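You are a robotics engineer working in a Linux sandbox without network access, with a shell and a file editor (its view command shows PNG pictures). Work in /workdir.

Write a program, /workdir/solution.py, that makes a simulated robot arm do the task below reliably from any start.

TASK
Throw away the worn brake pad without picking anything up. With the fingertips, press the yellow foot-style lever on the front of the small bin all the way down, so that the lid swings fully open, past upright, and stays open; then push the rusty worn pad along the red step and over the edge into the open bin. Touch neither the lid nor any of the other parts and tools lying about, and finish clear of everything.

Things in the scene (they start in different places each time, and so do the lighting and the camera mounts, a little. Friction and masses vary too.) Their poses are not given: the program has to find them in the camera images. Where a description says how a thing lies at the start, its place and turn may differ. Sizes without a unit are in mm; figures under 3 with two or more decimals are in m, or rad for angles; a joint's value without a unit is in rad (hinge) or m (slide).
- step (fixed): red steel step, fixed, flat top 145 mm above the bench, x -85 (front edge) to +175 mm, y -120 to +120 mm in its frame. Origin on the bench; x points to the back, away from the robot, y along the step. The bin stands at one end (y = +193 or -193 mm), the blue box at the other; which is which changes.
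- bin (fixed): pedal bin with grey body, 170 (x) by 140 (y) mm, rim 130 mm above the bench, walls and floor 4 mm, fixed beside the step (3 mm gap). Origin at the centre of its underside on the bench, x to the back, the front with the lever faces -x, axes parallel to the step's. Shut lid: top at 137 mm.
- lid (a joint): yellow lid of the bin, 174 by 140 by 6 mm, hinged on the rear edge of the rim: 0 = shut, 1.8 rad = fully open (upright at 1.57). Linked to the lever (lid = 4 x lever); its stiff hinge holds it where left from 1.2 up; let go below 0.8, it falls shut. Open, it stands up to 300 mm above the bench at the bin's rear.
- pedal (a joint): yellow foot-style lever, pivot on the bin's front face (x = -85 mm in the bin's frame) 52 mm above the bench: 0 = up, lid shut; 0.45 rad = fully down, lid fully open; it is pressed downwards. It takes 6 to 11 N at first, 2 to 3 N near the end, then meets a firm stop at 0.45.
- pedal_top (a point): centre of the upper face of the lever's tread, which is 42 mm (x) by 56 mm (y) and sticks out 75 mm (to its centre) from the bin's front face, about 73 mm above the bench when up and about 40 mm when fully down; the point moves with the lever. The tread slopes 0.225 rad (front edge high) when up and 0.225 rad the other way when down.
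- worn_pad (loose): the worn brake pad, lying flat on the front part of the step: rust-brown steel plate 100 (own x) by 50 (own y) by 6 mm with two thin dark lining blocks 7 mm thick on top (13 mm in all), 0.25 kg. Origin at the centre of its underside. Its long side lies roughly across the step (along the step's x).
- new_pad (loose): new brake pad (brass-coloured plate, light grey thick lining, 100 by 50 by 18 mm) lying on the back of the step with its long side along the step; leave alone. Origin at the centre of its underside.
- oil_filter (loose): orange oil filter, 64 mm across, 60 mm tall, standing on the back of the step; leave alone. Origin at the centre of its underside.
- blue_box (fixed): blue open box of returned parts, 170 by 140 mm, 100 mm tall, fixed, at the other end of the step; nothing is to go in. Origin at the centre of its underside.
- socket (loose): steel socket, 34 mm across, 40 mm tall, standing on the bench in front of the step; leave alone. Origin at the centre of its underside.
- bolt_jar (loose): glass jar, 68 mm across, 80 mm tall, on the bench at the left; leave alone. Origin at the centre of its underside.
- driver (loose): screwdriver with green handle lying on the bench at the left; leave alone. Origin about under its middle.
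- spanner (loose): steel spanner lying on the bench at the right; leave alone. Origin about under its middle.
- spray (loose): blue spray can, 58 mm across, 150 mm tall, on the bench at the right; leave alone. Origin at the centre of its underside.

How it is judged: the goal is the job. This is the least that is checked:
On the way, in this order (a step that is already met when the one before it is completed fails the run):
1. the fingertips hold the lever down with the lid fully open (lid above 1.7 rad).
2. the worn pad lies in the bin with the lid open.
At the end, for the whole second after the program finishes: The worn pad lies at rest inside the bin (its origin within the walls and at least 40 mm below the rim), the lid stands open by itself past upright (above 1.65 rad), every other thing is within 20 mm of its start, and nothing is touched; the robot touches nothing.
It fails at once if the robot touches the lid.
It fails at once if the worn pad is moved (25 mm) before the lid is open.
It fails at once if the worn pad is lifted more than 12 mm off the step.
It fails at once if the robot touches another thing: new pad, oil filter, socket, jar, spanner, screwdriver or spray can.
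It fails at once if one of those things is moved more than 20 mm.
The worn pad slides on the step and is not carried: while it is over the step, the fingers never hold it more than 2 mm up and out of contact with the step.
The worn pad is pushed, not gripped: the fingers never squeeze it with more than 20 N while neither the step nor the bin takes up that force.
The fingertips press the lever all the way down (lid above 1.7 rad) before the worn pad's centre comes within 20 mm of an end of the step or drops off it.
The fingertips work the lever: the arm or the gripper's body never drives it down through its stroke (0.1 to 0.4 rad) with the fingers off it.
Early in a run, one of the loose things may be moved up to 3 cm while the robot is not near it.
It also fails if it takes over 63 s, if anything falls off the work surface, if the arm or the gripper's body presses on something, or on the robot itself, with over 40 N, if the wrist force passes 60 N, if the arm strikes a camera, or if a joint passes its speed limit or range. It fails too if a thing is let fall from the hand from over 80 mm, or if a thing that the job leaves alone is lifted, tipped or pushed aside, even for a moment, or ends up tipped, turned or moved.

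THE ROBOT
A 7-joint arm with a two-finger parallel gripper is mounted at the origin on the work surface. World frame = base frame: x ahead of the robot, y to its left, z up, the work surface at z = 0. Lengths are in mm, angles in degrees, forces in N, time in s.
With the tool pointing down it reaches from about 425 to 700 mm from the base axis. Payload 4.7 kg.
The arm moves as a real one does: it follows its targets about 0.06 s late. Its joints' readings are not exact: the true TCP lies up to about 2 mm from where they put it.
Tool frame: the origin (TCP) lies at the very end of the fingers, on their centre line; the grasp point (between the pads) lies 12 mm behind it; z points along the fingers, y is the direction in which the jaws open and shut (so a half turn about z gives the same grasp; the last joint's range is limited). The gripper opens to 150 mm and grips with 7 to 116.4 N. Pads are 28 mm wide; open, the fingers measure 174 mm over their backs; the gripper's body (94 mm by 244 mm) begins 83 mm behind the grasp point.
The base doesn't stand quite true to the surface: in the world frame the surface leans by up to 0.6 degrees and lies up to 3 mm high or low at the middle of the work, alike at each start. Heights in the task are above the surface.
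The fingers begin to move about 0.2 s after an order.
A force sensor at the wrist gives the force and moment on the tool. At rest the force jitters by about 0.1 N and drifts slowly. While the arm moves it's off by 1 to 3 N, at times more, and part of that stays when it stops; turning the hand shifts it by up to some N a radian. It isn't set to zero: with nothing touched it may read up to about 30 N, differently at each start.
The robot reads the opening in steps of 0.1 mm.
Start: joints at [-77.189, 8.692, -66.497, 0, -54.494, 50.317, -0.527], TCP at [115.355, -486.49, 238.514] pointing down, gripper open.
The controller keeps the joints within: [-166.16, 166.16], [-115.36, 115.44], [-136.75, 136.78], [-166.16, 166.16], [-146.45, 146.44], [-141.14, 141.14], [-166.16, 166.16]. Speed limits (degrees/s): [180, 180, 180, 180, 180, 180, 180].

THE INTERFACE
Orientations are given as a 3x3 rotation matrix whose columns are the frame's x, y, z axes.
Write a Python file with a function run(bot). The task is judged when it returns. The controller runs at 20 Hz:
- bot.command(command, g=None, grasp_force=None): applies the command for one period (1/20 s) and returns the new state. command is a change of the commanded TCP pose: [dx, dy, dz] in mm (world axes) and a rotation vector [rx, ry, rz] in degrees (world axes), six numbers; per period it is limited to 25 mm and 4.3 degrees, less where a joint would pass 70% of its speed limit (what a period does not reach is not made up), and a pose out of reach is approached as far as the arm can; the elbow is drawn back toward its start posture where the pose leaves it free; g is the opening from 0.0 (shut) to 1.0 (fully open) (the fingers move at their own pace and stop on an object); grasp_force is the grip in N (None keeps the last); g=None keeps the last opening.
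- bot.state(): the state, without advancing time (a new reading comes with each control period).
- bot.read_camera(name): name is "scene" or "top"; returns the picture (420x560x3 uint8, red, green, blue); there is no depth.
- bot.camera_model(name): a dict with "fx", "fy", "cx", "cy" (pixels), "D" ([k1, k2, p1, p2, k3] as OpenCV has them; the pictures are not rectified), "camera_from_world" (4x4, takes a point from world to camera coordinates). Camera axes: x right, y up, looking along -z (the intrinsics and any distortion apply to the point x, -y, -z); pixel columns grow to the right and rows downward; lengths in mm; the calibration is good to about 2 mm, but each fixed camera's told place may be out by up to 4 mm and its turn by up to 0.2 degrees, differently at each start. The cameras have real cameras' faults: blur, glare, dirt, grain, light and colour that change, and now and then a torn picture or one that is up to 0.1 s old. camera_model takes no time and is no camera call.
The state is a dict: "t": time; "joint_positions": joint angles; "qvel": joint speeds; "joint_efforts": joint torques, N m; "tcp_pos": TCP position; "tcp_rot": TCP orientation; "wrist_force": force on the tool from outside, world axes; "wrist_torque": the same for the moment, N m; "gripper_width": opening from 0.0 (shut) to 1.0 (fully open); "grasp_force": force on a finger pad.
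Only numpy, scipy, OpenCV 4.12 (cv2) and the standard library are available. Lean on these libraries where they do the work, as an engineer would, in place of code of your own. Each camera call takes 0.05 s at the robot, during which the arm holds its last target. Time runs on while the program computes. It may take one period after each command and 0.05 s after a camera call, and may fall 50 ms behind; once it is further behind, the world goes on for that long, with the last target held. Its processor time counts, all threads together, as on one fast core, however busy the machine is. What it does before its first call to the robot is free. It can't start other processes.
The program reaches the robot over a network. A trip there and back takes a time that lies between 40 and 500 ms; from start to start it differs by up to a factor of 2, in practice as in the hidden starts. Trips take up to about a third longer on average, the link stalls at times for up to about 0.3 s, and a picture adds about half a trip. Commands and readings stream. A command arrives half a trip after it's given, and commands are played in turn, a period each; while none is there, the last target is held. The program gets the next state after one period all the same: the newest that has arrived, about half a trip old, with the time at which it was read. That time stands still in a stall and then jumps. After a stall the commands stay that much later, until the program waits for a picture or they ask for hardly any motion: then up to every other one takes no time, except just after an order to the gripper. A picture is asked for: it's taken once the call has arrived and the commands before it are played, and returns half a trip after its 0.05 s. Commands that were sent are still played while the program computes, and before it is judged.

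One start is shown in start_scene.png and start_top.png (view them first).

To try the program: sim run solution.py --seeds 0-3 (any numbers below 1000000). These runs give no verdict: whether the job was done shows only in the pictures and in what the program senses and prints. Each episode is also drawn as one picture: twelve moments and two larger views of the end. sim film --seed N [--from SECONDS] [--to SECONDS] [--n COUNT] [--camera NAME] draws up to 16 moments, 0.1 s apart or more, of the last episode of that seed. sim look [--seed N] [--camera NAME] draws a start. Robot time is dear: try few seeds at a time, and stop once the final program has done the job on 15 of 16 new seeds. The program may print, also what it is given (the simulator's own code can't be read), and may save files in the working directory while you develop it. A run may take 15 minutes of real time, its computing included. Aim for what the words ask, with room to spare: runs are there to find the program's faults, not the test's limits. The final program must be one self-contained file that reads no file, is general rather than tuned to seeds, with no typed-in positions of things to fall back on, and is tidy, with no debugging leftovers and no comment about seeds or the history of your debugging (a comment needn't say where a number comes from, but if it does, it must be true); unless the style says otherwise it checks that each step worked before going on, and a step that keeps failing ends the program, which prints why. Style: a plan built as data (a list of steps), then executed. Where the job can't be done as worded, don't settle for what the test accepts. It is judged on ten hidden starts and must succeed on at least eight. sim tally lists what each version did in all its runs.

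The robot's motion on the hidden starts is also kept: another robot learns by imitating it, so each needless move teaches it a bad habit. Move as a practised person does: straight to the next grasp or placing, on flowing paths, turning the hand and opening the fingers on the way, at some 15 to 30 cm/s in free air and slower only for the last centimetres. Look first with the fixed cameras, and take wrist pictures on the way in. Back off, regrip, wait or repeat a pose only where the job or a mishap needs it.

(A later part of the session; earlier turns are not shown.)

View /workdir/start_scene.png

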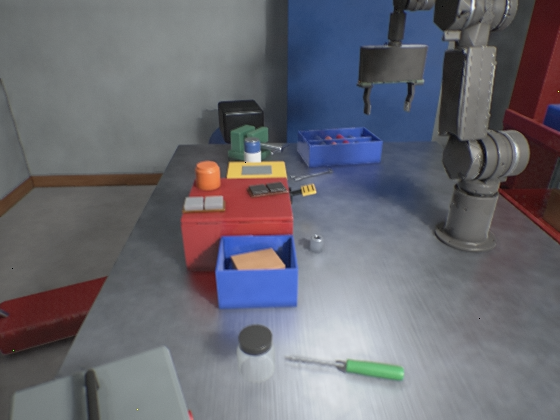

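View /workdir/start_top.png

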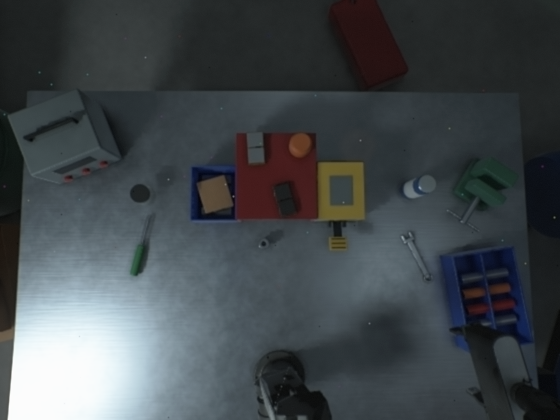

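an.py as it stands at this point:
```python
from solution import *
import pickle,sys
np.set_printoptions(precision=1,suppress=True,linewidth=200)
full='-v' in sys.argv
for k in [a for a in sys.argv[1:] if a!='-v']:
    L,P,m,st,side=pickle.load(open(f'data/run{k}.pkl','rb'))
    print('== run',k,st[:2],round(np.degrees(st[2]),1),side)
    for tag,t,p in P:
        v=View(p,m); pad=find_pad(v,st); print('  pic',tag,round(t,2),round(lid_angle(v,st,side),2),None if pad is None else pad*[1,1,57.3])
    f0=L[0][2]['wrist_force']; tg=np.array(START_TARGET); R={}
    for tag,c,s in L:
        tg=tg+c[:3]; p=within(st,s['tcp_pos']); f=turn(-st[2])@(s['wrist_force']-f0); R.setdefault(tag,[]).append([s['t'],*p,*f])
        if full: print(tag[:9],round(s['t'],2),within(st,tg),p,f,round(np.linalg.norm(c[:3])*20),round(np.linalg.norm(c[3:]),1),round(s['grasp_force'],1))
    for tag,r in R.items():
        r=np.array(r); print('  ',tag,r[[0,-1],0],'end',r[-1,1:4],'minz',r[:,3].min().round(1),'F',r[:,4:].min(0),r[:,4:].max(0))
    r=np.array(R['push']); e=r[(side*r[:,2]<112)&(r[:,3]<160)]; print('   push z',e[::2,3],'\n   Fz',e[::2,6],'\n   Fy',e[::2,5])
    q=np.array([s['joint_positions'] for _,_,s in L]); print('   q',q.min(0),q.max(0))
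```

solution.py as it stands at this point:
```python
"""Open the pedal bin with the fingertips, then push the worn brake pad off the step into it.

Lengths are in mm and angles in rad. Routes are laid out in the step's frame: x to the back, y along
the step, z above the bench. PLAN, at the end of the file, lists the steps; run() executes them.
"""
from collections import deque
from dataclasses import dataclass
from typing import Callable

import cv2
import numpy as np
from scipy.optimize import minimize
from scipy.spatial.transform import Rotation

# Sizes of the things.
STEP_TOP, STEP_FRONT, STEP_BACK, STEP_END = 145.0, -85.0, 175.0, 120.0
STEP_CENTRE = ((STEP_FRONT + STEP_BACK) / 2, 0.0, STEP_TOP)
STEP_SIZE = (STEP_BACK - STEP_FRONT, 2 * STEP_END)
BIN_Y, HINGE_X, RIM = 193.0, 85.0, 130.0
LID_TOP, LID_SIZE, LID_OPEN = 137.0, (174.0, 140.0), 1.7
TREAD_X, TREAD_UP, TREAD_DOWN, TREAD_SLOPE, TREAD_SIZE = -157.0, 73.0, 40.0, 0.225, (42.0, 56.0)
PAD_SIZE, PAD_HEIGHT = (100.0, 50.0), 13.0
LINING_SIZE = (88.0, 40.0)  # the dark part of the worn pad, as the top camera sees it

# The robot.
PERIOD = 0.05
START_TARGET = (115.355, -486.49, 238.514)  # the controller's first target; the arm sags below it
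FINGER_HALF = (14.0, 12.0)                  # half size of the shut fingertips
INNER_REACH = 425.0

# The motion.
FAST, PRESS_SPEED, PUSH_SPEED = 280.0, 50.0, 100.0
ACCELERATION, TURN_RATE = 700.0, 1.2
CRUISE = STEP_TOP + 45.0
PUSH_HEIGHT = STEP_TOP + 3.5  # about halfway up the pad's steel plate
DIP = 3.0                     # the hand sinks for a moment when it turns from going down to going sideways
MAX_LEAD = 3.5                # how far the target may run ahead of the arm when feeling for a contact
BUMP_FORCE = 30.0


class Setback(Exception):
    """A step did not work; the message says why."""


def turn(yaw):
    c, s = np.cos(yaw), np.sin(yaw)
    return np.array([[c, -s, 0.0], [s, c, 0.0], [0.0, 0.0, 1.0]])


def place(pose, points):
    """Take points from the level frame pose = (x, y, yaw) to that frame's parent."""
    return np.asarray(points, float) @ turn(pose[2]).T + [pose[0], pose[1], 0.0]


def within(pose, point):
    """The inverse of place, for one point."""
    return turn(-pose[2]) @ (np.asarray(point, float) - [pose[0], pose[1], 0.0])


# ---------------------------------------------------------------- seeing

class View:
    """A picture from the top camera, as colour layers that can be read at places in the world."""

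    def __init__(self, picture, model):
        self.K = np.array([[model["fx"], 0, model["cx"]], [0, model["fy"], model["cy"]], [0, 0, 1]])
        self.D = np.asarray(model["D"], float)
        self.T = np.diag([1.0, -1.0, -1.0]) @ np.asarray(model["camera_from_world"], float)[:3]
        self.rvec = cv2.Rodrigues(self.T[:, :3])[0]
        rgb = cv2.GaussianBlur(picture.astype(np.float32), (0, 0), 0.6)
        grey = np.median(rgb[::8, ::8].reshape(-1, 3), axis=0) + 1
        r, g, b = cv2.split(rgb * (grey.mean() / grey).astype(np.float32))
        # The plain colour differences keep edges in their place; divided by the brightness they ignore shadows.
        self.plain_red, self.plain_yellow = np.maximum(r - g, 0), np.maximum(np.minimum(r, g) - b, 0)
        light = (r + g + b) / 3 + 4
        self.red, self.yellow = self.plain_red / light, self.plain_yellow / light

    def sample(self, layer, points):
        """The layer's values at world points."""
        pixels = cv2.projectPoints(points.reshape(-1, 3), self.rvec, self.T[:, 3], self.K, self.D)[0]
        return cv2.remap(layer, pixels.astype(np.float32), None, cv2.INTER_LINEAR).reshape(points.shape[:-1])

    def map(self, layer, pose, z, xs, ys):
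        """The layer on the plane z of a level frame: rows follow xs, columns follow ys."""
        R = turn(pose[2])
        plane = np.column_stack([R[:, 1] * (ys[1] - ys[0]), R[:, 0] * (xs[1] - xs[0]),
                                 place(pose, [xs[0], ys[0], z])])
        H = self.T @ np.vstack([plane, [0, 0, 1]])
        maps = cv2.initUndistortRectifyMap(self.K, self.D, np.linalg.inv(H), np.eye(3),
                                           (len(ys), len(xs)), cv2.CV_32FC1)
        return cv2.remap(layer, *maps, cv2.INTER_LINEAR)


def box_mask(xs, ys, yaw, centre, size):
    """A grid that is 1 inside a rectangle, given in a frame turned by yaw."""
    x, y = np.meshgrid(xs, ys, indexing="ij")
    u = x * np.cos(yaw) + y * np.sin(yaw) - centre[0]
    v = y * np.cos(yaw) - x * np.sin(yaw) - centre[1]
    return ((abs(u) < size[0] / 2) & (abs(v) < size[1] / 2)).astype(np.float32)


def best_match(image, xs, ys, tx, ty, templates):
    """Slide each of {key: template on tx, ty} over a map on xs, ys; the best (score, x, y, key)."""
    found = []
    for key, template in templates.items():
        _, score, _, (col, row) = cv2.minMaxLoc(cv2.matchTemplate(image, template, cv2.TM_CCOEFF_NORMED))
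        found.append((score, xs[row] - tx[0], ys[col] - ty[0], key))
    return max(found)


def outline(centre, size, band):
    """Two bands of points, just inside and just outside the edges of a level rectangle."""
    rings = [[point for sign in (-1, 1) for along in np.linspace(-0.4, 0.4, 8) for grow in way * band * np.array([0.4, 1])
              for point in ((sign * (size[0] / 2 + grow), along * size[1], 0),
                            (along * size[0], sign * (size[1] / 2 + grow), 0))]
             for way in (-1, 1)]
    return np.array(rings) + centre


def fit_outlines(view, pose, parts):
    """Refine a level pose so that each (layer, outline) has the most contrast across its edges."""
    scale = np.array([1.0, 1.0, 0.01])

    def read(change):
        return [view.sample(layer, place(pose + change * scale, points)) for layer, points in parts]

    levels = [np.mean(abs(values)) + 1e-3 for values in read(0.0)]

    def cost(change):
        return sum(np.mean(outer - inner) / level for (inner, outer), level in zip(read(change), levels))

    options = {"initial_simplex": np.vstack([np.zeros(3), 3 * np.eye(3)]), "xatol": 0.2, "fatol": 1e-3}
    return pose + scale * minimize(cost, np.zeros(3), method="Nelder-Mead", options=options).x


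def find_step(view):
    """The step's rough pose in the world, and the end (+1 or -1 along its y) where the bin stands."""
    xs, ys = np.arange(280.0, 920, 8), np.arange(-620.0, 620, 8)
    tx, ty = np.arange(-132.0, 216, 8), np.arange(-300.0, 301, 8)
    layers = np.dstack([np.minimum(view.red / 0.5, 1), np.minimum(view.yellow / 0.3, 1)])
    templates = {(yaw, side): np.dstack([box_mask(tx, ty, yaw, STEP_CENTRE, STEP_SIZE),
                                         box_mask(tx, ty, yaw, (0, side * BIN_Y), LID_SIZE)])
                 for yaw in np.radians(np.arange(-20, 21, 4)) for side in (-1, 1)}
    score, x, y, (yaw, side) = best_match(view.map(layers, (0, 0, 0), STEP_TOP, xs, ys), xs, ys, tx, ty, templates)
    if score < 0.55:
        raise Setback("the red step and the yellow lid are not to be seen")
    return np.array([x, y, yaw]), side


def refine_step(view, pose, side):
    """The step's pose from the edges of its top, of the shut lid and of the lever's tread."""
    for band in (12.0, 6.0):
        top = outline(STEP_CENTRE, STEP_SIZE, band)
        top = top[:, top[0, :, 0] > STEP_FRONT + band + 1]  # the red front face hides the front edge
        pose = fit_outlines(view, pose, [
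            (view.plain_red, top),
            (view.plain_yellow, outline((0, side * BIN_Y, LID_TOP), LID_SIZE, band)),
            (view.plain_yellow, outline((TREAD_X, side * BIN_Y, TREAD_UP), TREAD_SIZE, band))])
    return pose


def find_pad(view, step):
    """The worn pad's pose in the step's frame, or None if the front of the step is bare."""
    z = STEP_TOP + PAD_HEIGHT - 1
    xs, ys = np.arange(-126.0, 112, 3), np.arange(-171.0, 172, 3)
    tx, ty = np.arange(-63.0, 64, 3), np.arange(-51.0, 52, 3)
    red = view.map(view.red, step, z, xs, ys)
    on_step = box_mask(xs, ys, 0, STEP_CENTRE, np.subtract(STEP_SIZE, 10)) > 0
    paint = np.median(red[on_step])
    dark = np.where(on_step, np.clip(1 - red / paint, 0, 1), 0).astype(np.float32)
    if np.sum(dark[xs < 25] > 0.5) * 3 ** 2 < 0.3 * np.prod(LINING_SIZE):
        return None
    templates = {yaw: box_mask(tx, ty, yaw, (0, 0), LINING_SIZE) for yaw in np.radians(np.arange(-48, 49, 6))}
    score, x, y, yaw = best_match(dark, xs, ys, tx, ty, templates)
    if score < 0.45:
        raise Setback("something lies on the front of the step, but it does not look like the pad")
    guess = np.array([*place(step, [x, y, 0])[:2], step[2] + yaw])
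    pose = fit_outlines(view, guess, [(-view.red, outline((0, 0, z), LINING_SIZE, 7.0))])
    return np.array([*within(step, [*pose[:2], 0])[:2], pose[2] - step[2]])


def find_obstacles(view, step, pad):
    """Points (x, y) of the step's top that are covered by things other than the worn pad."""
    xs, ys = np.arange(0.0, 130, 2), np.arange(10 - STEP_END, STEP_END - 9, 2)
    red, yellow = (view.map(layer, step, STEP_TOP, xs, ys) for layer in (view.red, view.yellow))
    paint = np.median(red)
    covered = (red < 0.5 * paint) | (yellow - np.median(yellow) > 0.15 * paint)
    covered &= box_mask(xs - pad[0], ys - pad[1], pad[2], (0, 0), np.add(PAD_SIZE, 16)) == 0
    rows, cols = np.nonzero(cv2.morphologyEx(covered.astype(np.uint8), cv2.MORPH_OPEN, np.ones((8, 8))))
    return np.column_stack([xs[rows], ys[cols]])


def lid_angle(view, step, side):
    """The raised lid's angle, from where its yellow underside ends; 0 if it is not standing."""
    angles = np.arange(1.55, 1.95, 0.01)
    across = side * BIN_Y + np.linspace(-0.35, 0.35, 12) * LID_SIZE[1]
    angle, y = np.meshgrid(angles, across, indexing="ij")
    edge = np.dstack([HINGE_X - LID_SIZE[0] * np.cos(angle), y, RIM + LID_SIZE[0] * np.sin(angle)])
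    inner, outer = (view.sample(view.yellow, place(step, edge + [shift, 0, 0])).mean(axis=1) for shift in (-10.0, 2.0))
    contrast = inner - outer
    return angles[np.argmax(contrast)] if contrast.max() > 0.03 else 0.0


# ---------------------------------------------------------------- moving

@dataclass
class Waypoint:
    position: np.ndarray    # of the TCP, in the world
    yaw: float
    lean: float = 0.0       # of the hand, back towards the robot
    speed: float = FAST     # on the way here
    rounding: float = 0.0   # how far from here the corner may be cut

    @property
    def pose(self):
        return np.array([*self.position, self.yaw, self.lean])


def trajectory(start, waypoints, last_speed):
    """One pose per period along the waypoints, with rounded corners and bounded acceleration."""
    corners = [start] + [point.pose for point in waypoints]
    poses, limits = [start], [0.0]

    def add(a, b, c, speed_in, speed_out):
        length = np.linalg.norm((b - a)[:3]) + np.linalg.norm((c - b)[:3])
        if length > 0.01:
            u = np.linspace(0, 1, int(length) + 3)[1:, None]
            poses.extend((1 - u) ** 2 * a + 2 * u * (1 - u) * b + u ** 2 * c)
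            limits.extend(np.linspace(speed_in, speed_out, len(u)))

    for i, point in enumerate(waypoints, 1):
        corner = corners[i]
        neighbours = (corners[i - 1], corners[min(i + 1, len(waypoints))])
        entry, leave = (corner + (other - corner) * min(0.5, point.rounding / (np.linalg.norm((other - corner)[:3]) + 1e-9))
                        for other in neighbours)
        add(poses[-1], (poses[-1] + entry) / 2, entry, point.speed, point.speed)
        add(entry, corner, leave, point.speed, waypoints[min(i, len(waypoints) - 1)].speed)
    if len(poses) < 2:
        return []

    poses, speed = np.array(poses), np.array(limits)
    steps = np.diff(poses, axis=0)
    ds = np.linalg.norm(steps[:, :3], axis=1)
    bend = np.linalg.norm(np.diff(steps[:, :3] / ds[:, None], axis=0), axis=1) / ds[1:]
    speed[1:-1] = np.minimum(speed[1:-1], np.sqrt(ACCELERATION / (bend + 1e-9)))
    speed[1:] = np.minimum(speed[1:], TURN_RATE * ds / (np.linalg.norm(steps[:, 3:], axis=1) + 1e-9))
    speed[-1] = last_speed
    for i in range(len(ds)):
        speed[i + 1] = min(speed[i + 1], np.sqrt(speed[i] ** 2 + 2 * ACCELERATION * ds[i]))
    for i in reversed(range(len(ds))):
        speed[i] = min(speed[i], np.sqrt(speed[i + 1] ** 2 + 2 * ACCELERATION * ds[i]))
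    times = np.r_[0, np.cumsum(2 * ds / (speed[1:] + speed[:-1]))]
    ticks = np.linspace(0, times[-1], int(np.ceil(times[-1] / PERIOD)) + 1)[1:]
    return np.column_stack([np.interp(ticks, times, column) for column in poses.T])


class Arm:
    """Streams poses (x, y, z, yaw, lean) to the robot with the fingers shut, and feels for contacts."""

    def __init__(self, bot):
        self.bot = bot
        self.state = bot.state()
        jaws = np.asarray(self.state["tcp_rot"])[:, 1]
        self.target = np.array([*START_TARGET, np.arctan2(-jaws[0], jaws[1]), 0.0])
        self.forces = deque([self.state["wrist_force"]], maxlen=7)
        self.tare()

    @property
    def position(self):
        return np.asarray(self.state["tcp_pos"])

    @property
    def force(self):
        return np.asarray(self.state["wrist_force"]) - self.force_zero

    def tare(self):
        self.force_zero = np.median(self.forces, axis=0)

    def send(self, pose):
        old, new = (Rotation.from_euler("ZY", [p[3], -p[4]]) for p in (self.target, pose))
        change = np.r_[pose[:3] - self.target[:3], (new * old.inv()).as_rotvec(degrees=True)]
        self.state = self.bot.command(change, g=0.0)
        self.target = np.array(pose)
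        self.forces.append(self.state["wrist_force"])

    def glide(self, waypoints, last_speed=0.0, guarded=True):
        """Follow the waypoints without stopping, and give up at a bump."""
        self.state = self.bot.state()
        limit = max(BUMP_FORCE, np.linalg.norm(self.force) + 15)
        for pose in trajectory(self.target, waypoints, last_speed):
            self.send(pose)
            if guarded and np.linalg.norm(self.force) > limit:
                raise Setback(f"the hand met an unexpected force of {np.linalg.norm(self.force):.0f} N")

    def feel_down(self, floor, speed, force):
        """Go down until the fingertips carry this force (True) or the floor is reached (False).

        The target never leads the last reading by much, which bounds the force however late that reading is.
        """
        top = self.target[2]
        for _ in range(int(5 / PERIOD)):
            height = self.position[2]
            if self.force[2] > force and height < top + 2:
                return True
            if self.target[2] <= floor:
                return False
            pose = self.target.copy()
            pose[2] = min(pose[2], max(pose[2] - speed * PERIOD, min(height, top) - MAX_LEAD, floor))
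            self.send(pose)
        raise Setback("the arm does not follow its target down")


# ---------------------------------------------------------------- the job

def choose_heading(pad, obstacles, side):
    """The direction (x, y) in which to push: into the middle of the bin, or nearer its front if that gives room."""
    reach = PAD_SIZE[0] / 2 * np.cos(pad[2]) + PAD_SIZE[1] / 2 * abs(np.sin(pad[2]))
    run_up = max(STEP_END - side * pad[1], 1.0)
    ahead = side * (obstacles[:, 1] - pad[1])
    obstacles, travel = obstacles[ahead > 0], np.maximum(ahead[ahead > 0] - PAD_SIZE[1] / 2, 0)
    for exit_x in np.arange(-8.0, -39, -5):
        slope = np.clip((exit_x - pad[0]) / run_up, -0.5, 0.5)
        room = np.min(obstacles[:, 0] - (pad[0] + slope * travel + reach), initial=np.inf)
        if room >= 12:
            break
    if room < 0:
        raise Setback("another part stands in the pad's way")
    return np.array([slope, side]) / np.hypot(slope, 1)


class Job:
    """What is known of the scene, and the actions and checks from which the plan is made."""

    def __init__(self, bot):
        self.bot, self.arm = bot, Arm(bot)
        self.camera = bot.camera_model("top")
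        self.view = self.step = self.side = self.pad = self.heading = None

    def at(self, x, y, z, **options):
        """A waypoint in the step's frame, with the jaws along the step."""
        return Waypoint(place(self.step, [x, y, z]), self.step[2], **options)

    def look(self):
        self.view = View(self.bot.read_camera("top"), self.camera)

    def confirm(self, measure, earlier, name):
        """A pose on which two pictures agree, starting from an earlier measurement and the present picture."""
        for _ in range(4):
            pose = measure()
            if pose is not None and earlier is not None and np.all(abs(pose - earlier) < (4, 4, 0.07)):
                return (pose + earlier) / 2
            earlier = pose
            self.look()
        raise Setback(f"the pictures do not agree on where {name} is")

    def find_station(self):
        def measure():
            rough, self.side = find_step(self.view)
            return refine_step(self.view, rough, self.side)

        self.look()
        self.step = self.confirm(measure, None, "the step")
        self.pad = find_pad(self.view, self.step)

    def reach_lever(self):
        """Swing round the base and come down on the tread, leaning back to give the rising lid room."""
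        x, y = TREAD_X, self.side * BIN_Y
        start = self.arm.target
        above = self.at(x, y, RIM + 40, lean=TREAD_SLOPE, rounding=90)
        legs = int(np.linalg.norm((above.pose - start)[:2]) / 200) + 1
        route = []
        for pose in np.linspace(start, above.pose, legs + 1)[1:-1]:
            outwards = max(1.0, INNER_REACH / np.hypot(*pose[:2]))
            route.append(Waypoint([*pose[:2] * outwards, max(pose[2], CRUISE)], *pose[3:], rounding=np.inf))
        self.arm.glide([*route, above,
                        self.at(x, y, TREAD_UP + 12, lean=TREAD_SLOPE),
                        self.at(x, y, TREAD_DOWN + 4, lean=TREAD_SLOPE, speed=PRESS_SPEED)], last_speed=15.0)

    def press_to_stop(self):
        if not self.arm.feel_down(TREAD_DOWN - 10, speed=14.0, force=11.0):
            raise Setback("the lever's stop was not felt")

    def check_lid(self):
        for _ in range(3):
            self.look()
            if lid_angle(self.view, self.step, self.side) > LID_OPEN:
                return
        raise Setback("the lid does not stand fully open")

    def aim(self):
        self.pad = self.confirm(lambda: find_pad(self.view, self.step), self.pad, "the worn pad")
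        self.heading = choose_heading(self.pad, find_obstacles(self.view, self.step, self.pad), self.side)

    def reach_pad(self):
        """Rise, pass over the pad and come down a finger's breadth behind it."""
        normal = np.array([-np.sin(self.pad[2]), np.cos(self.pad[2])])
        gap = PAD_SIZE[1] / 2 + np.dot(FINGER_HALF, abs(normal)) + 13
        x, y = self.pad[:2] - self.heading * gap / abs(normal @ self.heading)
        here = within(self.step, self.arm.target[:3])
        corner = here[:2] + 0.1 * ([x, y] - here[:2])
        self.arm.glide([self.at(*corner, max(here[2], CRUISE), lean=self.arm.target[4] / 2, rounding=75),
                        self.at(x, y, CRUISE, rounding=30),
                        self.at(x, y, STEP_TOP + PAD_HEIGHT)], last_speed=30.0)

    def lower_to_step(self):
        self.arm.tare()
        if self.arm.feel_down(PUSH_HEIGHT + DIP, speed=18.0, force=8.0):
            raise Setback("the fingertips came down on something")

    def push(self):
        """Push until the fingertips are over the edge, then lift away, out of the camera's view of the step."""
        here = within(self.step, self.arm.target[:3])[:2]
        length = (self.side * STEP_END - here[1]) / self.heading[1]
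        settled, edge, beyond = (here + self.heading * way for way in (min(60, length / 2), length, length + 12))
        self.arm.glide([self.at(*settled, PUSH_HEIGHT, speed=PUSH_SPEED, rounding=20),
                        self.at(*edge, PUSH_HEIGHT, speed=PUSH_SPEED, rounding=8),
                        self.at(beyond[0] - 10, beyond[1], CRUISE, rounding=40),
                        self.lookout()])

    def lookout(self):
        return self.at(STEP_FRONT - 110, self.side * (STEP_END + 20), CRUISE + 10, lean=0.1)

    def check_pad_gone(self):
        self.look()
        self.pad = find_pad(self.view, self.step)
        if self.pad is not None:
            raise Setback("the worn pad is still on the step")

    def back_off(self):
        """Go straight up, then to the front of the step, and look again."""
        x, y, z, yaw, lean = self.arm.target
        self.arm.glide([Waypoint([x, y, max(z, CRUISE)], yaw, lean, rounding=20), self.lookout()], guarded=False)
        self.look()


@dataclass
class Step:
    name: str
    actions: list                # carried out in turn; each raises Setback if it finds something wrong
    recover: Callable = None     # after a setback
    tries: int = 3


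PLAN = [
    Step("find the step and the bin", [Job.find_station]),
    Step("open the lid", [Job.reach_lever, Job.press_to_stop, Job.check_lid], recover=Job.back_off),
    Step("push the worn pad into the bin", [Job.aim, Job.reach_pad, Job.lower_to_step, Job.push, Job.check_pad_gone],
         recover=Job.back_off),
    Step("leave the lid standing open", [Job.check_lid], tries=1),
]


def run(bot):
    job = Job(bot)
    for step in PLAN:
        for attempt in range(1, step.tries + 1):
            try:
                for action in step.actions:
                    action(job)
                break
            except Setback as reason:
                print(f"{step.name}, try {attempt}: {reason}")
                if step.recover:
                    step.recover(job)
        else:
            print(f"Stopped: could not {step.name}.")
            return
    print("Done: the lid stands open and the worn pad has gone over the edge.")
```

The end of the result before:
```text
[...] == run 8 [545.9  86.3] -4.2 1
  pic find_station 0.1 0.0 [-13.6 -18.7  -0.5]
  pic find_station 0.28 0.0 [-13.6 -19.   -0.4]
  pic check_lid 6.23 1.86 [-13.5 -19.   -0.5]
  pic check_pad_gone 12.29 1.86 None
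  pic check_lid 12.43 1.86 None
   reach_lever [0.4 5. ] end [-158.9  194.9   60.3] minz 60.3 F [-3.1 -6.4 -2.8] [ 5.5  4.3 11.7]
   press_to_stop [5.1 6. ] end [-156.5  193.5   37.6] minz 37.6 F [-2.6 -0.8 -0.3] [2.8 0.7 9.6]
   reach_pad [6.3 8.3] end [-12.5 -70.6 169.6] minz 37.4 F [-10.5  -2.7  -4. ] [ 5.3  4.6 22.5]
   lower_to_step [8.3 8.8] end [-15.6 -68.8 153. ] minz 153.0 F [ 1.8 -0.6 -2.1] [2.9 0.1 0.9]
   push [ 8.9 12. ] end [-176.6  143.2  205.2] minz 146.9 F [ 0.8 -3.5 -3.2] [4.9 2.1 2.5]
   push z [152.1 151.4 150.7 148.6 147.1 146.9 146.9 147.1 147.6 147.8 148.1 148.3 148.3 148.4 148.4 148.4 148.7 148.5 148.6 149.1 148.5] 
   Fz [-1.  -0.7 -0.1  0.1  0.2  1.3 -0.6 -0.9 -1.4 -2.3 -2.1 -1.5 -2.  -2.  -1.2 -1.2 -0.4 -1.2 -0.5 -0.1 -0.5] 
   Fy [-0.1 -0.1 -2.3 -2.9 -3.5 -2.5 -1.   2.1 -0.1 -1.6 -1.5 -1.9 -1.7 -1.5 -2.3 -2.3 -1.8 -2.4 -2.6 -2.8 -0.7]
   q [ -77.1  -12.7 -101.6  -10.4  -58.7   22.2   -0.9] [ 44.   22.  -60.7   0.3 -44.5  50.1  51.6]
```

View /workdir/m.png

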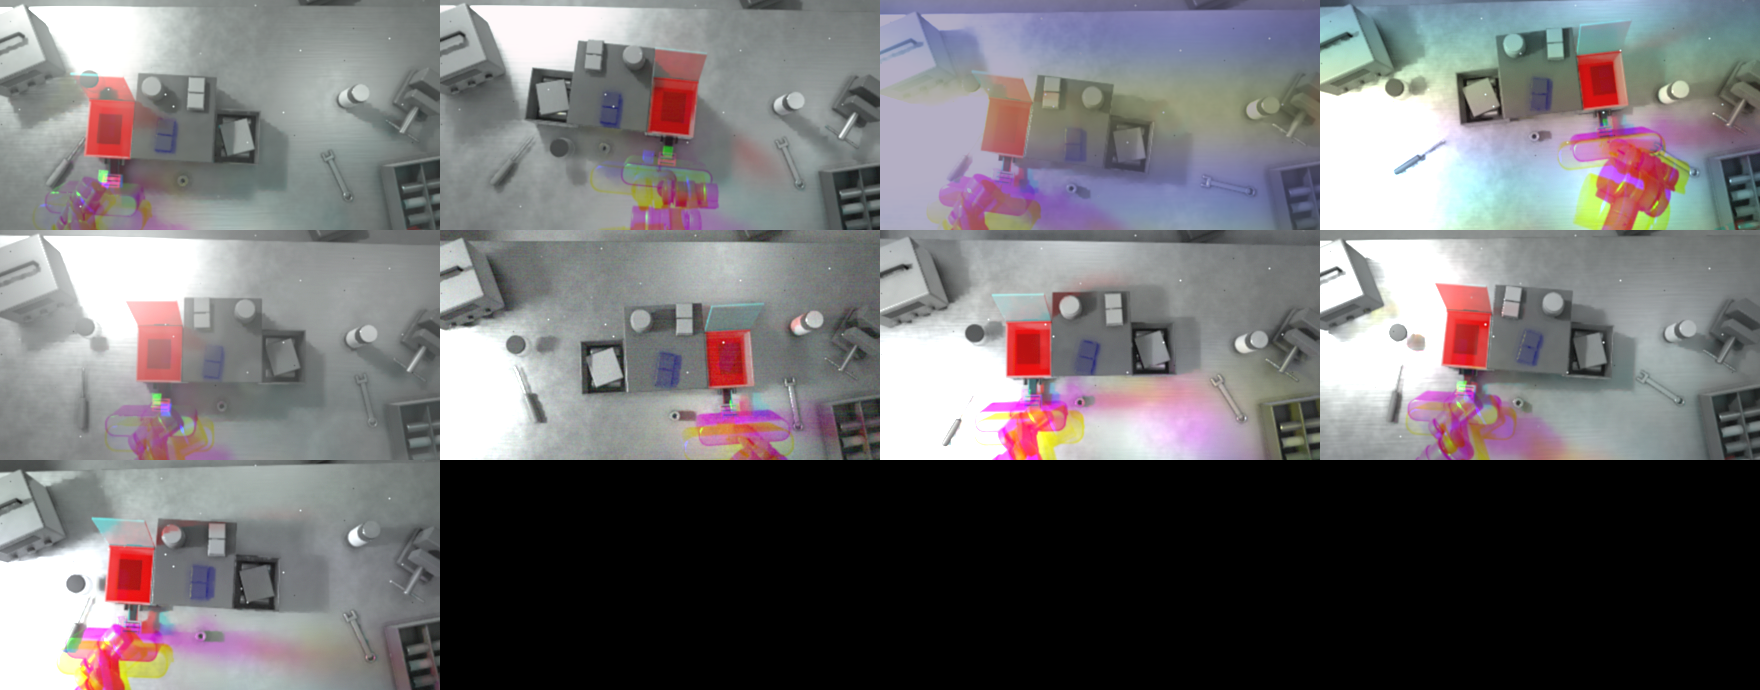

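```bash
cd /workdir; python3 an.py 5 -v | awk '($1=="push" && $2>8.0 && $2<9.7)'; python3 an.py 7 -v | awk '($1=="reach_lev" && $2<4.6)' | tail -62
```

```text
push 8.04 [-12.5 -85.6 148.5] [-14.4 -71.3 148.5] [-1.6  0.5 -0.8] 100 0.0 0.5
push 8.09 [-11.9 -90.5 148.5] [-13.9 -76.2 148.4] [-0.7 -0.4  0.1] 100 0.0 0.5
push 8.14 [-11.2 -95.4 148.5] [-13.2 -81.1 148.5] [-1.2  0.2  0.1] 100 0.0 0.5
push 8.19 [ -10.6 -100.4  148.5] [-12.6 -86.  148.6] [-1.5 -0.1  0.6] 100 0.0 0.6
push 8.24 [  -9.9 -105.3  148.5] [-11.8 -90.9 148.7] [-2.   0.5  1. ] 100 0.0 0.7
push 8.3 [  -9.3 -110.2  148.5] [-10.8 -96.9 148.8] [-1.2 -0.   0.2] 100 0.0 0.0
push 8.35 [  -8.7 -115.   148.8] [ -10.1 -102.   148.6] [-1.  -1.2  0.1] 96 0.0 0.0
push 8.4 [  -8.6 -118.6  150.4] [  -9.7 -107.   148.5] [-1.6 -0.8 -0.3] 78 0.0 0.0
push 8.44 [  -9.  -121.1  153.4] [  -9.2 -111.   148.5] [-1.1 -0.6 -0.2] 79 0.0 0.0
push 8.49 [ -10.  -122.8  158.2] [  -8.8 -115.8  148.7] [-0.5 -1.6 -1. ] 104 0.0 0.0
push 8.54 [ -11.3 -124.7  164.7] [  -8.5 -120.3  149.9] [-0.  -1.3 -1.4] 138 0.0 0.0
push 8.59 [ -12.7 -126.5  171.3] [  -8.4 -124.9  152.9] [-0.9 -2.3 -1.4] 140 0.0 0.0
push 8.64 [ -15.3 -128.1  176.7] [  -8.7 -129.   157.7] [-1.4 -1.5 -0.1] 124 0.0 0.0
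push 8.69 [ -19.4 -129.6  181.4] [  -9.6 -132.5  162.6] [-0.5 -4.4 -1. ] 128 0.1 0.0
push 8.74 [ -25.4 -130.9  185.4] [ -11.3 -132.1  168.4] [ 0.3  1.4 -0.5] 147 0.2 0.0
push 8.79 [ -33.7 -132.   188.7] [ -13.7 -132.   174.4] [ 1.2  2.2 -0.3] 179 0.2 0.0
push 8.85 [ -44.1 -133.   191. ] [ -18.3 -132.   181. ] [-1.  -1.  -2.6] 214 0.3 0.0
push 8.89 [ -56.4 -133.7  192.2] [ -21.4 -132.3  186.9] [ 2.8 -2.2  0.5] 249 0.4 0.0
push 8.94 [ -70.2 -134.3  193. ] [ -28.4 -131.8  192.8] [ 1.8 -2.1  2.5] 276 0.4 0.0
push 8.98 [ -84.1 -135.   193.8] [ -36.7 -131.7  195.3] [2.5 0.3 2.3] 279 0.4 0.0
push 9.03 [ -98.  -135.6  194.6] [ -49.4 -133.4  196.7] [-0.2 -1.3  0.9] 279 0.4 0.0
push 9.05 [-111.9 -136.2  195.3] [ -53.9 -133.9  197.1] [ 0.4 -2.2  0.5] 279 0.4 0.0
push 9.05 [-125.8 -136.9  196.1] [ -53.9 -133.9  197.1] [ 0.4 -2.2  0.5] 279 0.4 0.0
push 9.2 [-139.7 -137.5  196.9] [ -99. -135.  201.] [-18.9   6.9   5.2] 279 0.4 0.0
push 9.25 [-152.7 -138.1  197.6] [-100.2 -141.4  201.1] [-1.2 -2.6  5.8] 260 0.4 0.0
push 9.29 [-163.9 -138.6  198.3] [-100.3 -143.8  200.1] [10.  -8.6 -4.5] 225 0.4 0.0
push 9.33 [-173.4 -139.   198.8] [-112.5 -141.2  201.4] [ 3.8 -4.9 -0.5] 191 0.3 0.0
push 9.39 [-181.2 -139.4  199.2] [-135.6 -135.2  201.9] [-5.4  1.6 -1.9] 156 0.2 0.0
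push 9.45 [-187.2 -139.6  199.6] [-149.9 -136.6  202.8] [-0.7 -2.9 -0.6] 121 0.2 0.0
push 9.5 [-191.5 -139.8  199.8] [-161.8 -138.8  204.2] [-1.5 -1.2  0.2] 86 0.1 0.0
push 9.53 [-194.1 -140.   199.9] [-169.3 -140.3  204.7] [-2.2 -0.7  0.3] 51 0.1 0.0
push 9.58 [-195. -140.  200.] [-179.6 -142.9  204.9] [-2.8 -1.3  1. ] 18 0.0 0.0
reach_lev 1.53 [-229.4 -338.   214.3] [-253.1 -364.4  215.9] [0.6 0.3 2.6] 279 1.1 0.0
reach_lev 1.58 [-221.1 -326.8  213.3] [-245.  -353.2  214.9] [ 0.4 -0.1  1.4] 279 1.1 0.0
reach_lev 1.63 [-212.9 -315.6  212.3] [-236.9 -342.1  213.8] [ 1.3 -0.5  2. ] 279 1.1 0.0
reach_lev 1.68 [-205.  -304.2  211.3] [-228.7 -330.9  212.8] [-0.4  0.   2.2] 279 1.1 0.0
reach_lev 1.73 [-197.5 -292.4  210.3] [-222.1 -321.6  211.9] [ 0.9 -0.6  2.1] 279 1.1 0.0
reach_lev 1.78 [-190.5 -280.4  209.4] [-213.1 -308.2  210.6] [ 0.5 -1.   2.7] 279 1.1 0.0
reach_lev 1.83 [-183.9 -268.2  208.4] [-205.9 -296.6  209.4] [ 0.5 -2.   2.3] 279 1.1 0.0
reach_lev 1.88 [-177.7 -255.7  207.4] [-199.  -284.6  208.3] [ 1.8 -2.2  1.7] 279 1.1 0.0
reach_lev 1.93 [-172.  -243.   206.5] [-192.6 -272.5  207.2] [ 1.8 -1.5  1.6] 279 1.1 0.0
reach_lev 1.98 [-166.7 -230.1  205.5] [-187.6 -262.3  206.3] [ 0.4 -1.7  1.7] 279 1.1 0.0
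reach_lev 2.03 [-161.9 -217.1  204.6] [-181.  -247.7  205.1] [ 0.5 -1.2  1.8] 279 1.1 0.0
reach_lev 2.08 [-157.6 -203.8  203.7] [-176.2 -237.3  204.3] [ 0.9 -0.6  2.4] 279 1.1 0.0
reach_lev 2.12 [-153.8 -190.4  202.8] [-171.2 -224.6  203.4] [ 1.3 -0.2  1.9] 279 1.1 0.0
reach_lev 2.17 [-150.4 -176.9  201.9] [-167.3 -213.8  202.6] [ 0.2 -0.7  3. ] 279 1.1 0.0
reach_lev 2.22 [-147.4 -163.3  201. ] [-163.2 -200.8  201.6] [ 0.1 -1.1  2.2] 279 1.0 0.0
reach_lev 2.28 [-145.  -149.6  200.1] [-158.3 -183.2  200.4] [-1.1 -1.6  2.4] 279 1.0 0.0
reach_lev 2.33 [-142.9 -135.8  199.3] [-155.1 -169.9  199.5] [-0.3 -1.2  1.7] 279 1.0 0.0
reach_lev 2.38 [-141.4 -122.   198.5] [-152.5 -156.4  198.6] [-0.1 -0.2  2. ] 279 1.0 0.0
reach_lev 2.43 [-140.2 -108.1  197.7] [-150.2 -142.9  197.8] [-0.2 -0.9  3.3] 279 1.0 0.0
reach_lev 2.48 [-139.4  -94.2  196.9] [-148.5 -129.4  196.9] [ 1.  -1.1  0.7] 279 1.0 0.0
reach_lev 2.49 [-138.8  -80.3  196.1] [-148.2 -127.1  196.8] [ 1.6 -0.3  1.5] 279 1.0 0.0
reach_lev 2.58 [-138.3  -66.4  195.2] [-146.2 -104.4  195.4] [-0.5 -1.   1.1] 279 1.0 0.0
reach_lev 2.63 [-137.9  -52.5  194.3] [-145.8  -88.   194.7] [-0.2 13.9  0.7] 279 1.1 0.0
reach_lev 2.68 [-137.6  -38.6  193.4] [-145.   -88.1  194.7] [ 0.3 -4.3  2.5] 279 1.1 0.0
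reach_lev 2.73 [-137.5  -24.6  192.4] [-144.4  -85.4  194.4] [ 1.7 -4.6  2. ] 279 1.1 0.0
reach_lev 2.77 [-137.5  -10.7  191.4] [-143.7  -69.9  193.6] [ 2.  -5.3  3.3] 279 1.1 0.0
reach_lev 2.83 [-137.6    3.2  190.4] [-143.5  -48.7  192.6] [ 2.3 -2.5  0.5] 279 1.2 0.0
reach_lev 2.88 [-137.9   17.1  189.2] [-143.8  -34.8  192.5] [ 0.2 -1.   2.2] 279 1.2 0.0
reach_lev 2.93 [-138.3   31.   188.1] [-143.3  -19.   192.5] [ 1.3 -2.7  2.3] 279 1.2 0.0
reach_lev 2.98 [-139.    44.9  186.8] [-143.4   -6.   191.6] [ 2. -2.  2.] 279 1.3 0.0
reach_lev 3.03 [-139.8   58.7  185.5] [-143.7    7.4  190.5] [ 3.  -1.4  2.2] 279 1.3 0.0
reach_lev 3.08 [-140.9   72.6  184.2] [-144.    18.8  189.5] [ 1.  -1.7  1.2] 279 1.3 0.0
reach_lev 3.13 [-142.2   86.4  182.7] [-145.1   34.7  187.5] [ 0.1 -0.6  1.6] 279 1.4 0.0
reach_lev 3.18 [-143.8  100.2  181.2] [-146.3   48.1  185.6] [-0.1 -2.6  2.3] 279 1.4 0.0
reach_lev 3.23 [-145.7  113.9  179.5] [-147.5   59.3  183.9] [ 0.6 -0.9  1.5] 279 1.5 0.0
reach_lev 3.28 [-147.6  127.5  177.4] [-149.5   74.8  181.3] [0.5 0.  1.1] 279 1.5 0.0
reach_lev 3.33 [-149.6  141.   174.4] [-151.4   88.   178.9] [-0.3 -0.4  0.8] 279 1.5 0.0
reach_lev 3.38 [-151.5  154.2  170.5] [-153.6  101.1  176.5] [ 1.2 -1.   1.3] 278 1.4 0.0
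reach_lev 3.43 [-153.1  165.9  165.5] [-155.9  114.2  174.1] [ 1.6 -0.6  1.2] 256 1.3 0.0
reach_lev 3.48 [-154.5  175.3  159.9] [-157.7  125.1  171.9] [ 1.4 -1.9  3.4] 221 1.0 0.0
reach_lev 3.53 [-155.5  182.4  153.7] [-159.9  140.5  168.3] [ 0.5 -1.3  1.2] 189 0.8 0.0
reach_lev 3.58 [-156.2  187.5  147.2] [-161.3  153.8  165. ] [ 0.9 -0.5  1.5] 167 0.6 0.0
reach_lev 3.62 [-156.7  190.9  140.1] [-162.2  164.8  162.3] [0.5 1.1 1.7] 157 0.4 0.0
reach_lev 3.67 [-157.   192.7  132.4] [-161.9  175.8  159.1] [1.9 1.2 3.9] 159 0.2 0.0
reach_lev 3.73 [-157.   193.   123.7] [-161.8  183.4  154.2] [0.4 0.4 3.2] 174 0.0 0.0
reach_lev 3.78 [-157.   193.   113.5] [-162.   189.1  146.3] [0.8 0.7 1.4] 205 0.0 0.0
reach_lev 3.83 [-157.   193.   103.9] [-161.6  191.6  140.3] [0.8 0.6 2.7] 191 0.0 0.0
reach_lev 3.87 [-157.   193.    96.1] [-160.7  193.1  133.9] [ 0.7 -0.4  2.2] 156 0.0 0.0
reach_lev 3.93 [-157.   193.    90.1] [-159.7  193.5  122.2] [ 1.8 -0.7  3.2] 121 0.0 0.0
reach_lev 3.98 [-157.   193.    85.7] [-159.9  193.1  112.1] [ 0.2 -0.8  1.2] 87 0.0 0.0
reach_lev 4.03 [-157.  193.   83.] [-160.8  192.5  102.1] [-0.3 -1.6 -0.2] 56 0.0 0.0
reach_lev 4.08 [-157.   193.    80.5] [-161.1  192.2   95.4] [-0.4 -2.2 -0.9] 50 0.0 0.0
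reach_lev 4.12 [-157.  193.   78.] [-160.6  192.5   89.3] [ 1.4 -1.   0.4] 50 0.0 0.0
reach_lev 4.18 [-157.   193.    75.5] [-159.7  193.1   84.7] [ 0.9 -1.1  0.4] 50 0.0 0.0
reach_lev 4.23 [-157.  193.   73.] [-159.1  193.5   82.3] [ 0.5 -0.9  1.5] 50 0.0 0.0
reach_lev 4.28 [-157.   193.    70.5] [-158.5  194.    80.6] [ 0.6 -0.8  2.2] 50 0.0 0.0
reach_lev 4.33 [-157.  193.   68.] [-158.1  194.2   78.6] [-2.7 -1.6  6.7] 50 0.0 1.3
reach_lev 4.38 [-157.   193.    65.5] [-157.7  194.6   76.9] [-1.6 -1.7  8. ] 50 0.0 1.9
reach_lev 4.43 [-157.  193.   63.] [-157.6  194.7   74.4] [-0.3 -1.4 10.9] 50 0.0 4.5
reach_lev 4.47 [-157.   193.    60.5] [-157.8  194.7   72.7] [-1.1 -0.9  8.4] 50 0.0 2.8
reach_lev 4.53 [-157.  193.   58.] [-158.2  194.6   69.2] [-3.2 -1.1  9.7] 50 0.0 3.3
reach_lev 4.58 [-157.   193.    55.5] [-158.4  194.7   66.6] [-2.1 -0.8  9.2] 50 0.0 3.3
```

```bash
cd /workdir; python3 - <<'E'
s=open('solution.py').read()
def rep(a,b):
    global s
    assert s.count(a)==1,a
    s=s.replace(a,b)
rep('''        self.state = self.bot.command(change, g=0.0)
        self.target = np.array(pose)
        self.forces.append(self.state["wrist_force"])
''','''        self.target = np.array(pose)
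        self.update(self.bot.command(change, g=0.0))
''')
rep('''    def send(self, pose):''','''    def update(self, state):
        if state["t"] > self.state["t"]:
            self.forces.append(state["wrist_force"])
        self.state = state

    def send(self, pose):''')
rep('''deque([self.state["wrist_force"]], maxlen=7)''','''deque([self.state["wrist_force"]] * 2, maxlen=7)''')
rep("        self.state = self.bot.state()\n        limit","        self.update(self.bot.state())\n        limit")
rep('''            if guarded and np.linalg.norm(self.force) > limit:
                raise Setback(f"the hand met an unexpected force of {np.linalg.norm(self.force):.0f} N")
''','''            lasting = min(np.linalg.norm(self.forces[i] - self.force_zero) for i in (-1, -2))  # a jolt is no bump
            if guarded and lasting > limit:
                raise Setback(f"the hand met an unexpected force of {lasting:.0f} N")
''')
rep("BUMP_FORCE = 30.0","BUMP_FORCE = 25.0")
open('solution.py','w').write(s)
E
(cat solution.py; cat <<'E'

_n={'lid':0,'aim':0}
def check_lid(job):
    _n['lid']+=1
    if _n['lid']==1: raise Setback('injected lid failure')
    Job.check_lid(job)
def aim(job):
    Job.aim(job); _n['aim']+=1; print('pad',job.pad)
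    if _n['aim']==1: job.pad=job.pad+[0,job.side*30,0]
def push(job):
    global STEP_END
    if _n['aim']==2: STEP_END=60.
    try: Job.push(job)
    finally: STEP_END=120.
PLAN[1].actions[2]=check_lid; PLAN[2].actions[0]=aim; PLAN[2].actions[3]=push
TOUCH=False
E
cat wrap.txt) > dev.py; sim run dev.py --seeds 204; python3 an.py 9 | head -22; sed -n '/^# -* the job/,$p' solution.py
```

```text
seed 204: ran (25.64 s, 0.12 s of it while the program computed)
  peaks (forces smoothed over 0.04 s; joint_speed as a share of its limit): {'wrist_N': 32.33, 'joint_speed': 0.29}
  printed:
    open the lid, try 1: injected lid failure
    pad [-2.53680533e+01 -1.89631891e+01  3.62145993e-04]
    push the worn pad into the bin, try 1: the fingertips came down on something
    pad [-2.56689066e+01 -1.84652705e+01  1.24587767e-02]
    push the worn pad into the bin, try 2: the worn pad is still on the step
    pad [-1.59389538e+01  9.85136532e+01  9.45244217e-03]
    Done: the lid stands open and the worn pad has gone over the edge.
    log 9
seed 204 drawn, picture: /workdir/pics/film_12_204.png
1 run
== run 9 [533.8 -39.4] -4.6 1
  pic find_station 0.12 0.0 [-25.8 -18.8  -0.3]
  pic find_station 0.35 0.0 [-24.9 -18.8   0.2]
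  pic check_lid 7.22 1.85 [-25.9 -18.6  -0.3]
  pic check_lid 10.07 1.84 [-25.9 -19.1  -0.2]
  pic lower_to_step 14.23 1.85 [-25.8 -18.3   1.8]
  pic aim 14.42 1.85 [-25.5 -18.6  -0.3]
  pic check_pad_gone 19.36 1.85 [-16.   98.4   0.9]
  pic check_pad_gone 20.13 1.85 [-15.8  98.6   0.2]
  pic check_pad_gone 24.12 1.85 None
  pic check_lid 24.31 1.85 None
   reach_lever [0.5 9. ] end [-156.9  193.1   55.3] minz 55.3 F [-4.6 -4.8 -6.4] [ 4.3  3.8 14.8]
   press_to_stop [4.7 9.8] end [-156.7  193.1   39.1] minz 39.1 F [-5.3 -1.3  0.1] [ 1.1  1.8 15.1]
   check_lid [5.6 6.9] end [-181.   157.   194.2] minz 39.0 F [-11.2  -2.   -3.2] [ 2.1  3.  27.3]
   reach_pad [10.1 21.4] end [-30.8  46.9 173.1] minz 38.9 F [-13.1  -2.8  -5.8] [ 5.1  6.  28.4]
   lower_to_step [12.1 21.9] end [-34.7  49.2 154. ] minz 154.0 F [-2.9 -2.  -2.7] [ 3.9  3.3 16.3]
   push [16.5 23.9] end [-189.5  142.9  205.7] minz 145.3 F [-3.1 -9.6 -3. ] [ 4.2  4.8 14.2]
   check_pad_gone [19.4 19.9] end [-199.   132.   195.7] minz 195.7 F [-2.6 -3.4 -0.5] [1.5 5.7 1.9]
   push z [153.4 151.4 151.5 151.2 150.7 150.3 149.2 148.2 146.4 145.5 145.4 145.4 145.4 145.3 145.3 145.3 145.3 152.  159.9 151.8 151.3 147.4 145.9 146.8 147.2 147.7 148.4] 
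   Fz [ 1.1  0.2  1.5  0.4  2.   5.2  3.3  3.9  3.7  4.3  9.5  7.9  9.3  8.6  8.8  8.1  8.1 -0.8 -0.7  0.3  1.6  0.7  0.2 -1.2  1.   2.1  1.3] 
   Fy [-0.1 -0.2 -1.9  2.2 -2.6 -4.8 -3.8 -3.6 -3.4 -2.2 -8.2 -7.4 -4.8 -7.3 -7.6 -7.1 -7.1  0.7 -0.3  0.3  0.1 -1.7 -2.2 -1.5 -1.7 -2.1 -2. ]
   q [ -77.1  -21.2 -113.8   -8.   -61.9   18.5   -7.8] [ 30.4  15.2 -67.    0.3 -47.3  50.   37.4]
# ---------------------------------------------------------------- the job

def choose_heading(pad, obstacles, side):
    """The direction (x, y) in which to push: into the middle of the bin, or nearer its front if that gives room."""
    reach = PAD_SIZE[0] / 2 * np.cos(pad[2]) + PAD_SIZE[1] / 2 * abs(np.sin(pad[2]))
    run_up = max(STEP_END - side * pad[1], 1.0)
    ahead = side * (obstacles[:, 1] - pad[1])
    obstacles, travel = obstacles[ahead > 0], np.maximum(ahead[ahead > 0] - PAD_SIZE[1] / 2, 0)
    for exit_x in np.arange(-8.0, -39, -5):
        slope = np.clip((exit_x - pad[0]) / run_up, -0.5, 0.5)
        room = np.min(obstacles[:, 0] - (pad[0] + slope * travel + reach), initial=np.inf)
        if room >= 12:
            break
    if room < 0:
        raise Setback("another part stands in the pad's way")
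    return np.array([slope, side]) / np.hypot(slope, 1)


class Job:
    """What is known of the scene, and the actions and checks from which the plan is made."""

    def __init__(self, bot):
        self.bot, self.arm = bot, Arm(bot)
        self.camera = bot.camera_model("top")
        self.view = self.step = self.side = self.pad = self.heading = None

    def at(self, x, y, z, **options):
        """A waypoint in the step's frame, with the jaws along the step."""
        return Waypoint(place(self.step, [x, y, z]), self.step[2], **options)

    def look(self):
        self.view = View(self.bot.read_camera("top"), self.camera)

    def confirm(self, measure, earlier, name):
        """A pose on which two pictures agree, starting from an earlier measurement and the present picture."""
        for _ in range(4):
            pose = measure()
            if pose is not None and earlier is not None and np.all(abs(pose - earlier) < (4, 4, 0.07)):
                return (pose + earlier) / 2
            earlier = pose
            self.look()
        raise Setback(f"the pictures do not agree on where {name} is")

    def find_station(self):
        def measure():
            rough, self.side = find_step(self.view)
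            return refine_step(self.view, rough, self.side)

        self.look()
        self.step = self.confirm(measure, None, "the step")
        self.pad = find_pad(self.view, self.step)

    def reach_lever(self):
        """Swing round the base and come down on the tread, leaning back to give the rising lid room."""
        x, y = TREAD_X, self.side * BIN_Y
        start = self.arm.target
        above = self.at(x, y, RIM + 40, lean=TREAD_SLOPE, rounding=90)
        legs = int(np.linalg.norm((above.pose - start)[:2]) / 200) + 1
        route = []
        for pose in np.linspace(start, above.pose, legs + 1)[1:-1]:
            outwards = max(1.0, INNER_REACH / np.hypot(*pose[:2]))
            route.append(Waypoint([*pose[:2] * outwards, max(pose[2], CRUISE)], *pose[3:], rounding=np.inf))
        self.arm.glide([*route, above,
                        self.at(x, y, TREAD_UP + 12, lean=TREAD_SLOPE),
                        self.at(x, y, TREAD_DOWN + 4, lean=TREAD_SLOPE, speed=PRESS_SPEED)], last_speed=15.0)

    def press_to_stop(self):
        if not self.arm.feel_down(TREAD_DOWN - 10, speed=14.0, force=11.0):
            raise Setback("the lever's stop was not felt")

    def check_lid(self):
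        for _ in range(3):
            self.look()
            if lid_angle(self.view, self.step, self.side) > LID_OPEN:
                return
        raise Setback("the lid does not stand fully open")

    def aim(self):
        self.pad = self.confirm(lambda: find_pad(self.view, self.step), self.pad, "the worn pad")
        self.heading = choose_heading(self.pad, find_obstacles(self.view, self.step, self.pad), self.side)

    def reach_pad(self):
        """Rise, pass over the pad and come down a finger's breadth behind it."""
        normal = np.array([-np.sin(self.pad[2]), np.cos(self.pad[2])])
        gap = PAD_SIZE[1] / 2 + np.dot(FINGER_HALF, abs(normal)) + 13
        x, y = self.pad[:2] - self.heading * gap / abs(normal @ self.heading)
        here = within(self.step, self.arm.target[:3])
        corner = here[:2] + 0.1 * ([x, y] - here[:2])
        self.arm.glide([self.at(*corner, max(here[2], CRUISE), lean=self.arm.target[4] / 2, rounding=75),
                        self.at(x, y, CRUISE, rounding=30),
                        self.at(x, y, STEP_TOP + PAD_HEIGHT)], last_speed=30.0)

    def lower_to_step(self):
        self.arm.tare()
        if self.arm.feel_down(PUSH_HEIGHT + DIP, speed=18.0, force=8.0):
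            raise Setback("the fingertips came down on something")

    def push(self):
        """Push until the fingertips are over the edge, then lift away, out of the camera's view of the step."""
        here = within(self.step, self.arm.target[:3])[:2]
        length = (self.side * STEP_END - here[1]) / self.heading[1]
        settled, edge, beyond = (here + self.heading * way for way in (min(60, length / 2), length, length + 12))
        self.arm.glide([self.at(*settled, PUSH_HEIGHT, speed=PUSH_SPEED, rounding=20),
                        self.at(*edge, PUSH_HEIGHT, speed=PUSH_SPEED, rounding=8),
                        self.at(beyond[0] - 10, beyond[1], CRUISE, rounding=40),
                        self.lookout()])

    def lookout(self):
        return self.at(STEP_FRONT - 110, self.side * (STEP_END + 20), CRUISE + 10, lean=0.1)

    def check_pad_gone(self):
        self.look()
        self.pad = find_pad(self.view, self.step)
        if self.pad is not None:
            raise Setback("the worn pad is still on the step")

    def back_off(self):
        """Go straight up, then to the front of the step, and look again."""
        x, y, z, yaw, lean = self.arm.target
        self.arm.glide([Waypoint([x, y, max(z, CRUISE)], yaw, lean, rounding=20), self.lookout()], guarded=False)
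        self.look()


@dataclass
class Step:
    name: str
    actions: list                # carried out in turn; each raises Setback if it finds something wrong
    recover: Callable = None     # after a setback
    tries: int = 3


PLAN = [
    Step("find the step and the bin", [Job.find_station]),
    Step("open the lid", [Job.reach_lever, Job.press_to_stop, Job.check_lid], recover=Job.back_off),
    Step("push the worn pad into the bin", [Job.aim, Job.reach_pad, Job.lower_to_step, Job.push, Job.check_pad_gone],
         recover=Job.back_off),
    Step("leave the lid standing open", [Job.check_lid], tries=1),
]


def run(bot):
    job = Job(bot)
    for step in PLAN:
        for attempt in range(1, step.tries + 1):
            try:
                for action in step.actions:
                    action(job)
                break
            except Setback as reason:
                print(f"{step.name}, try {attempt}: {reason}")
                if step.recover:
                    step.recover(job)
        else:
            print(f"Stopped: could not {step.name}.")
            return
    print("Done: the lid stands open and the worn pad has gone over the edge.")
```

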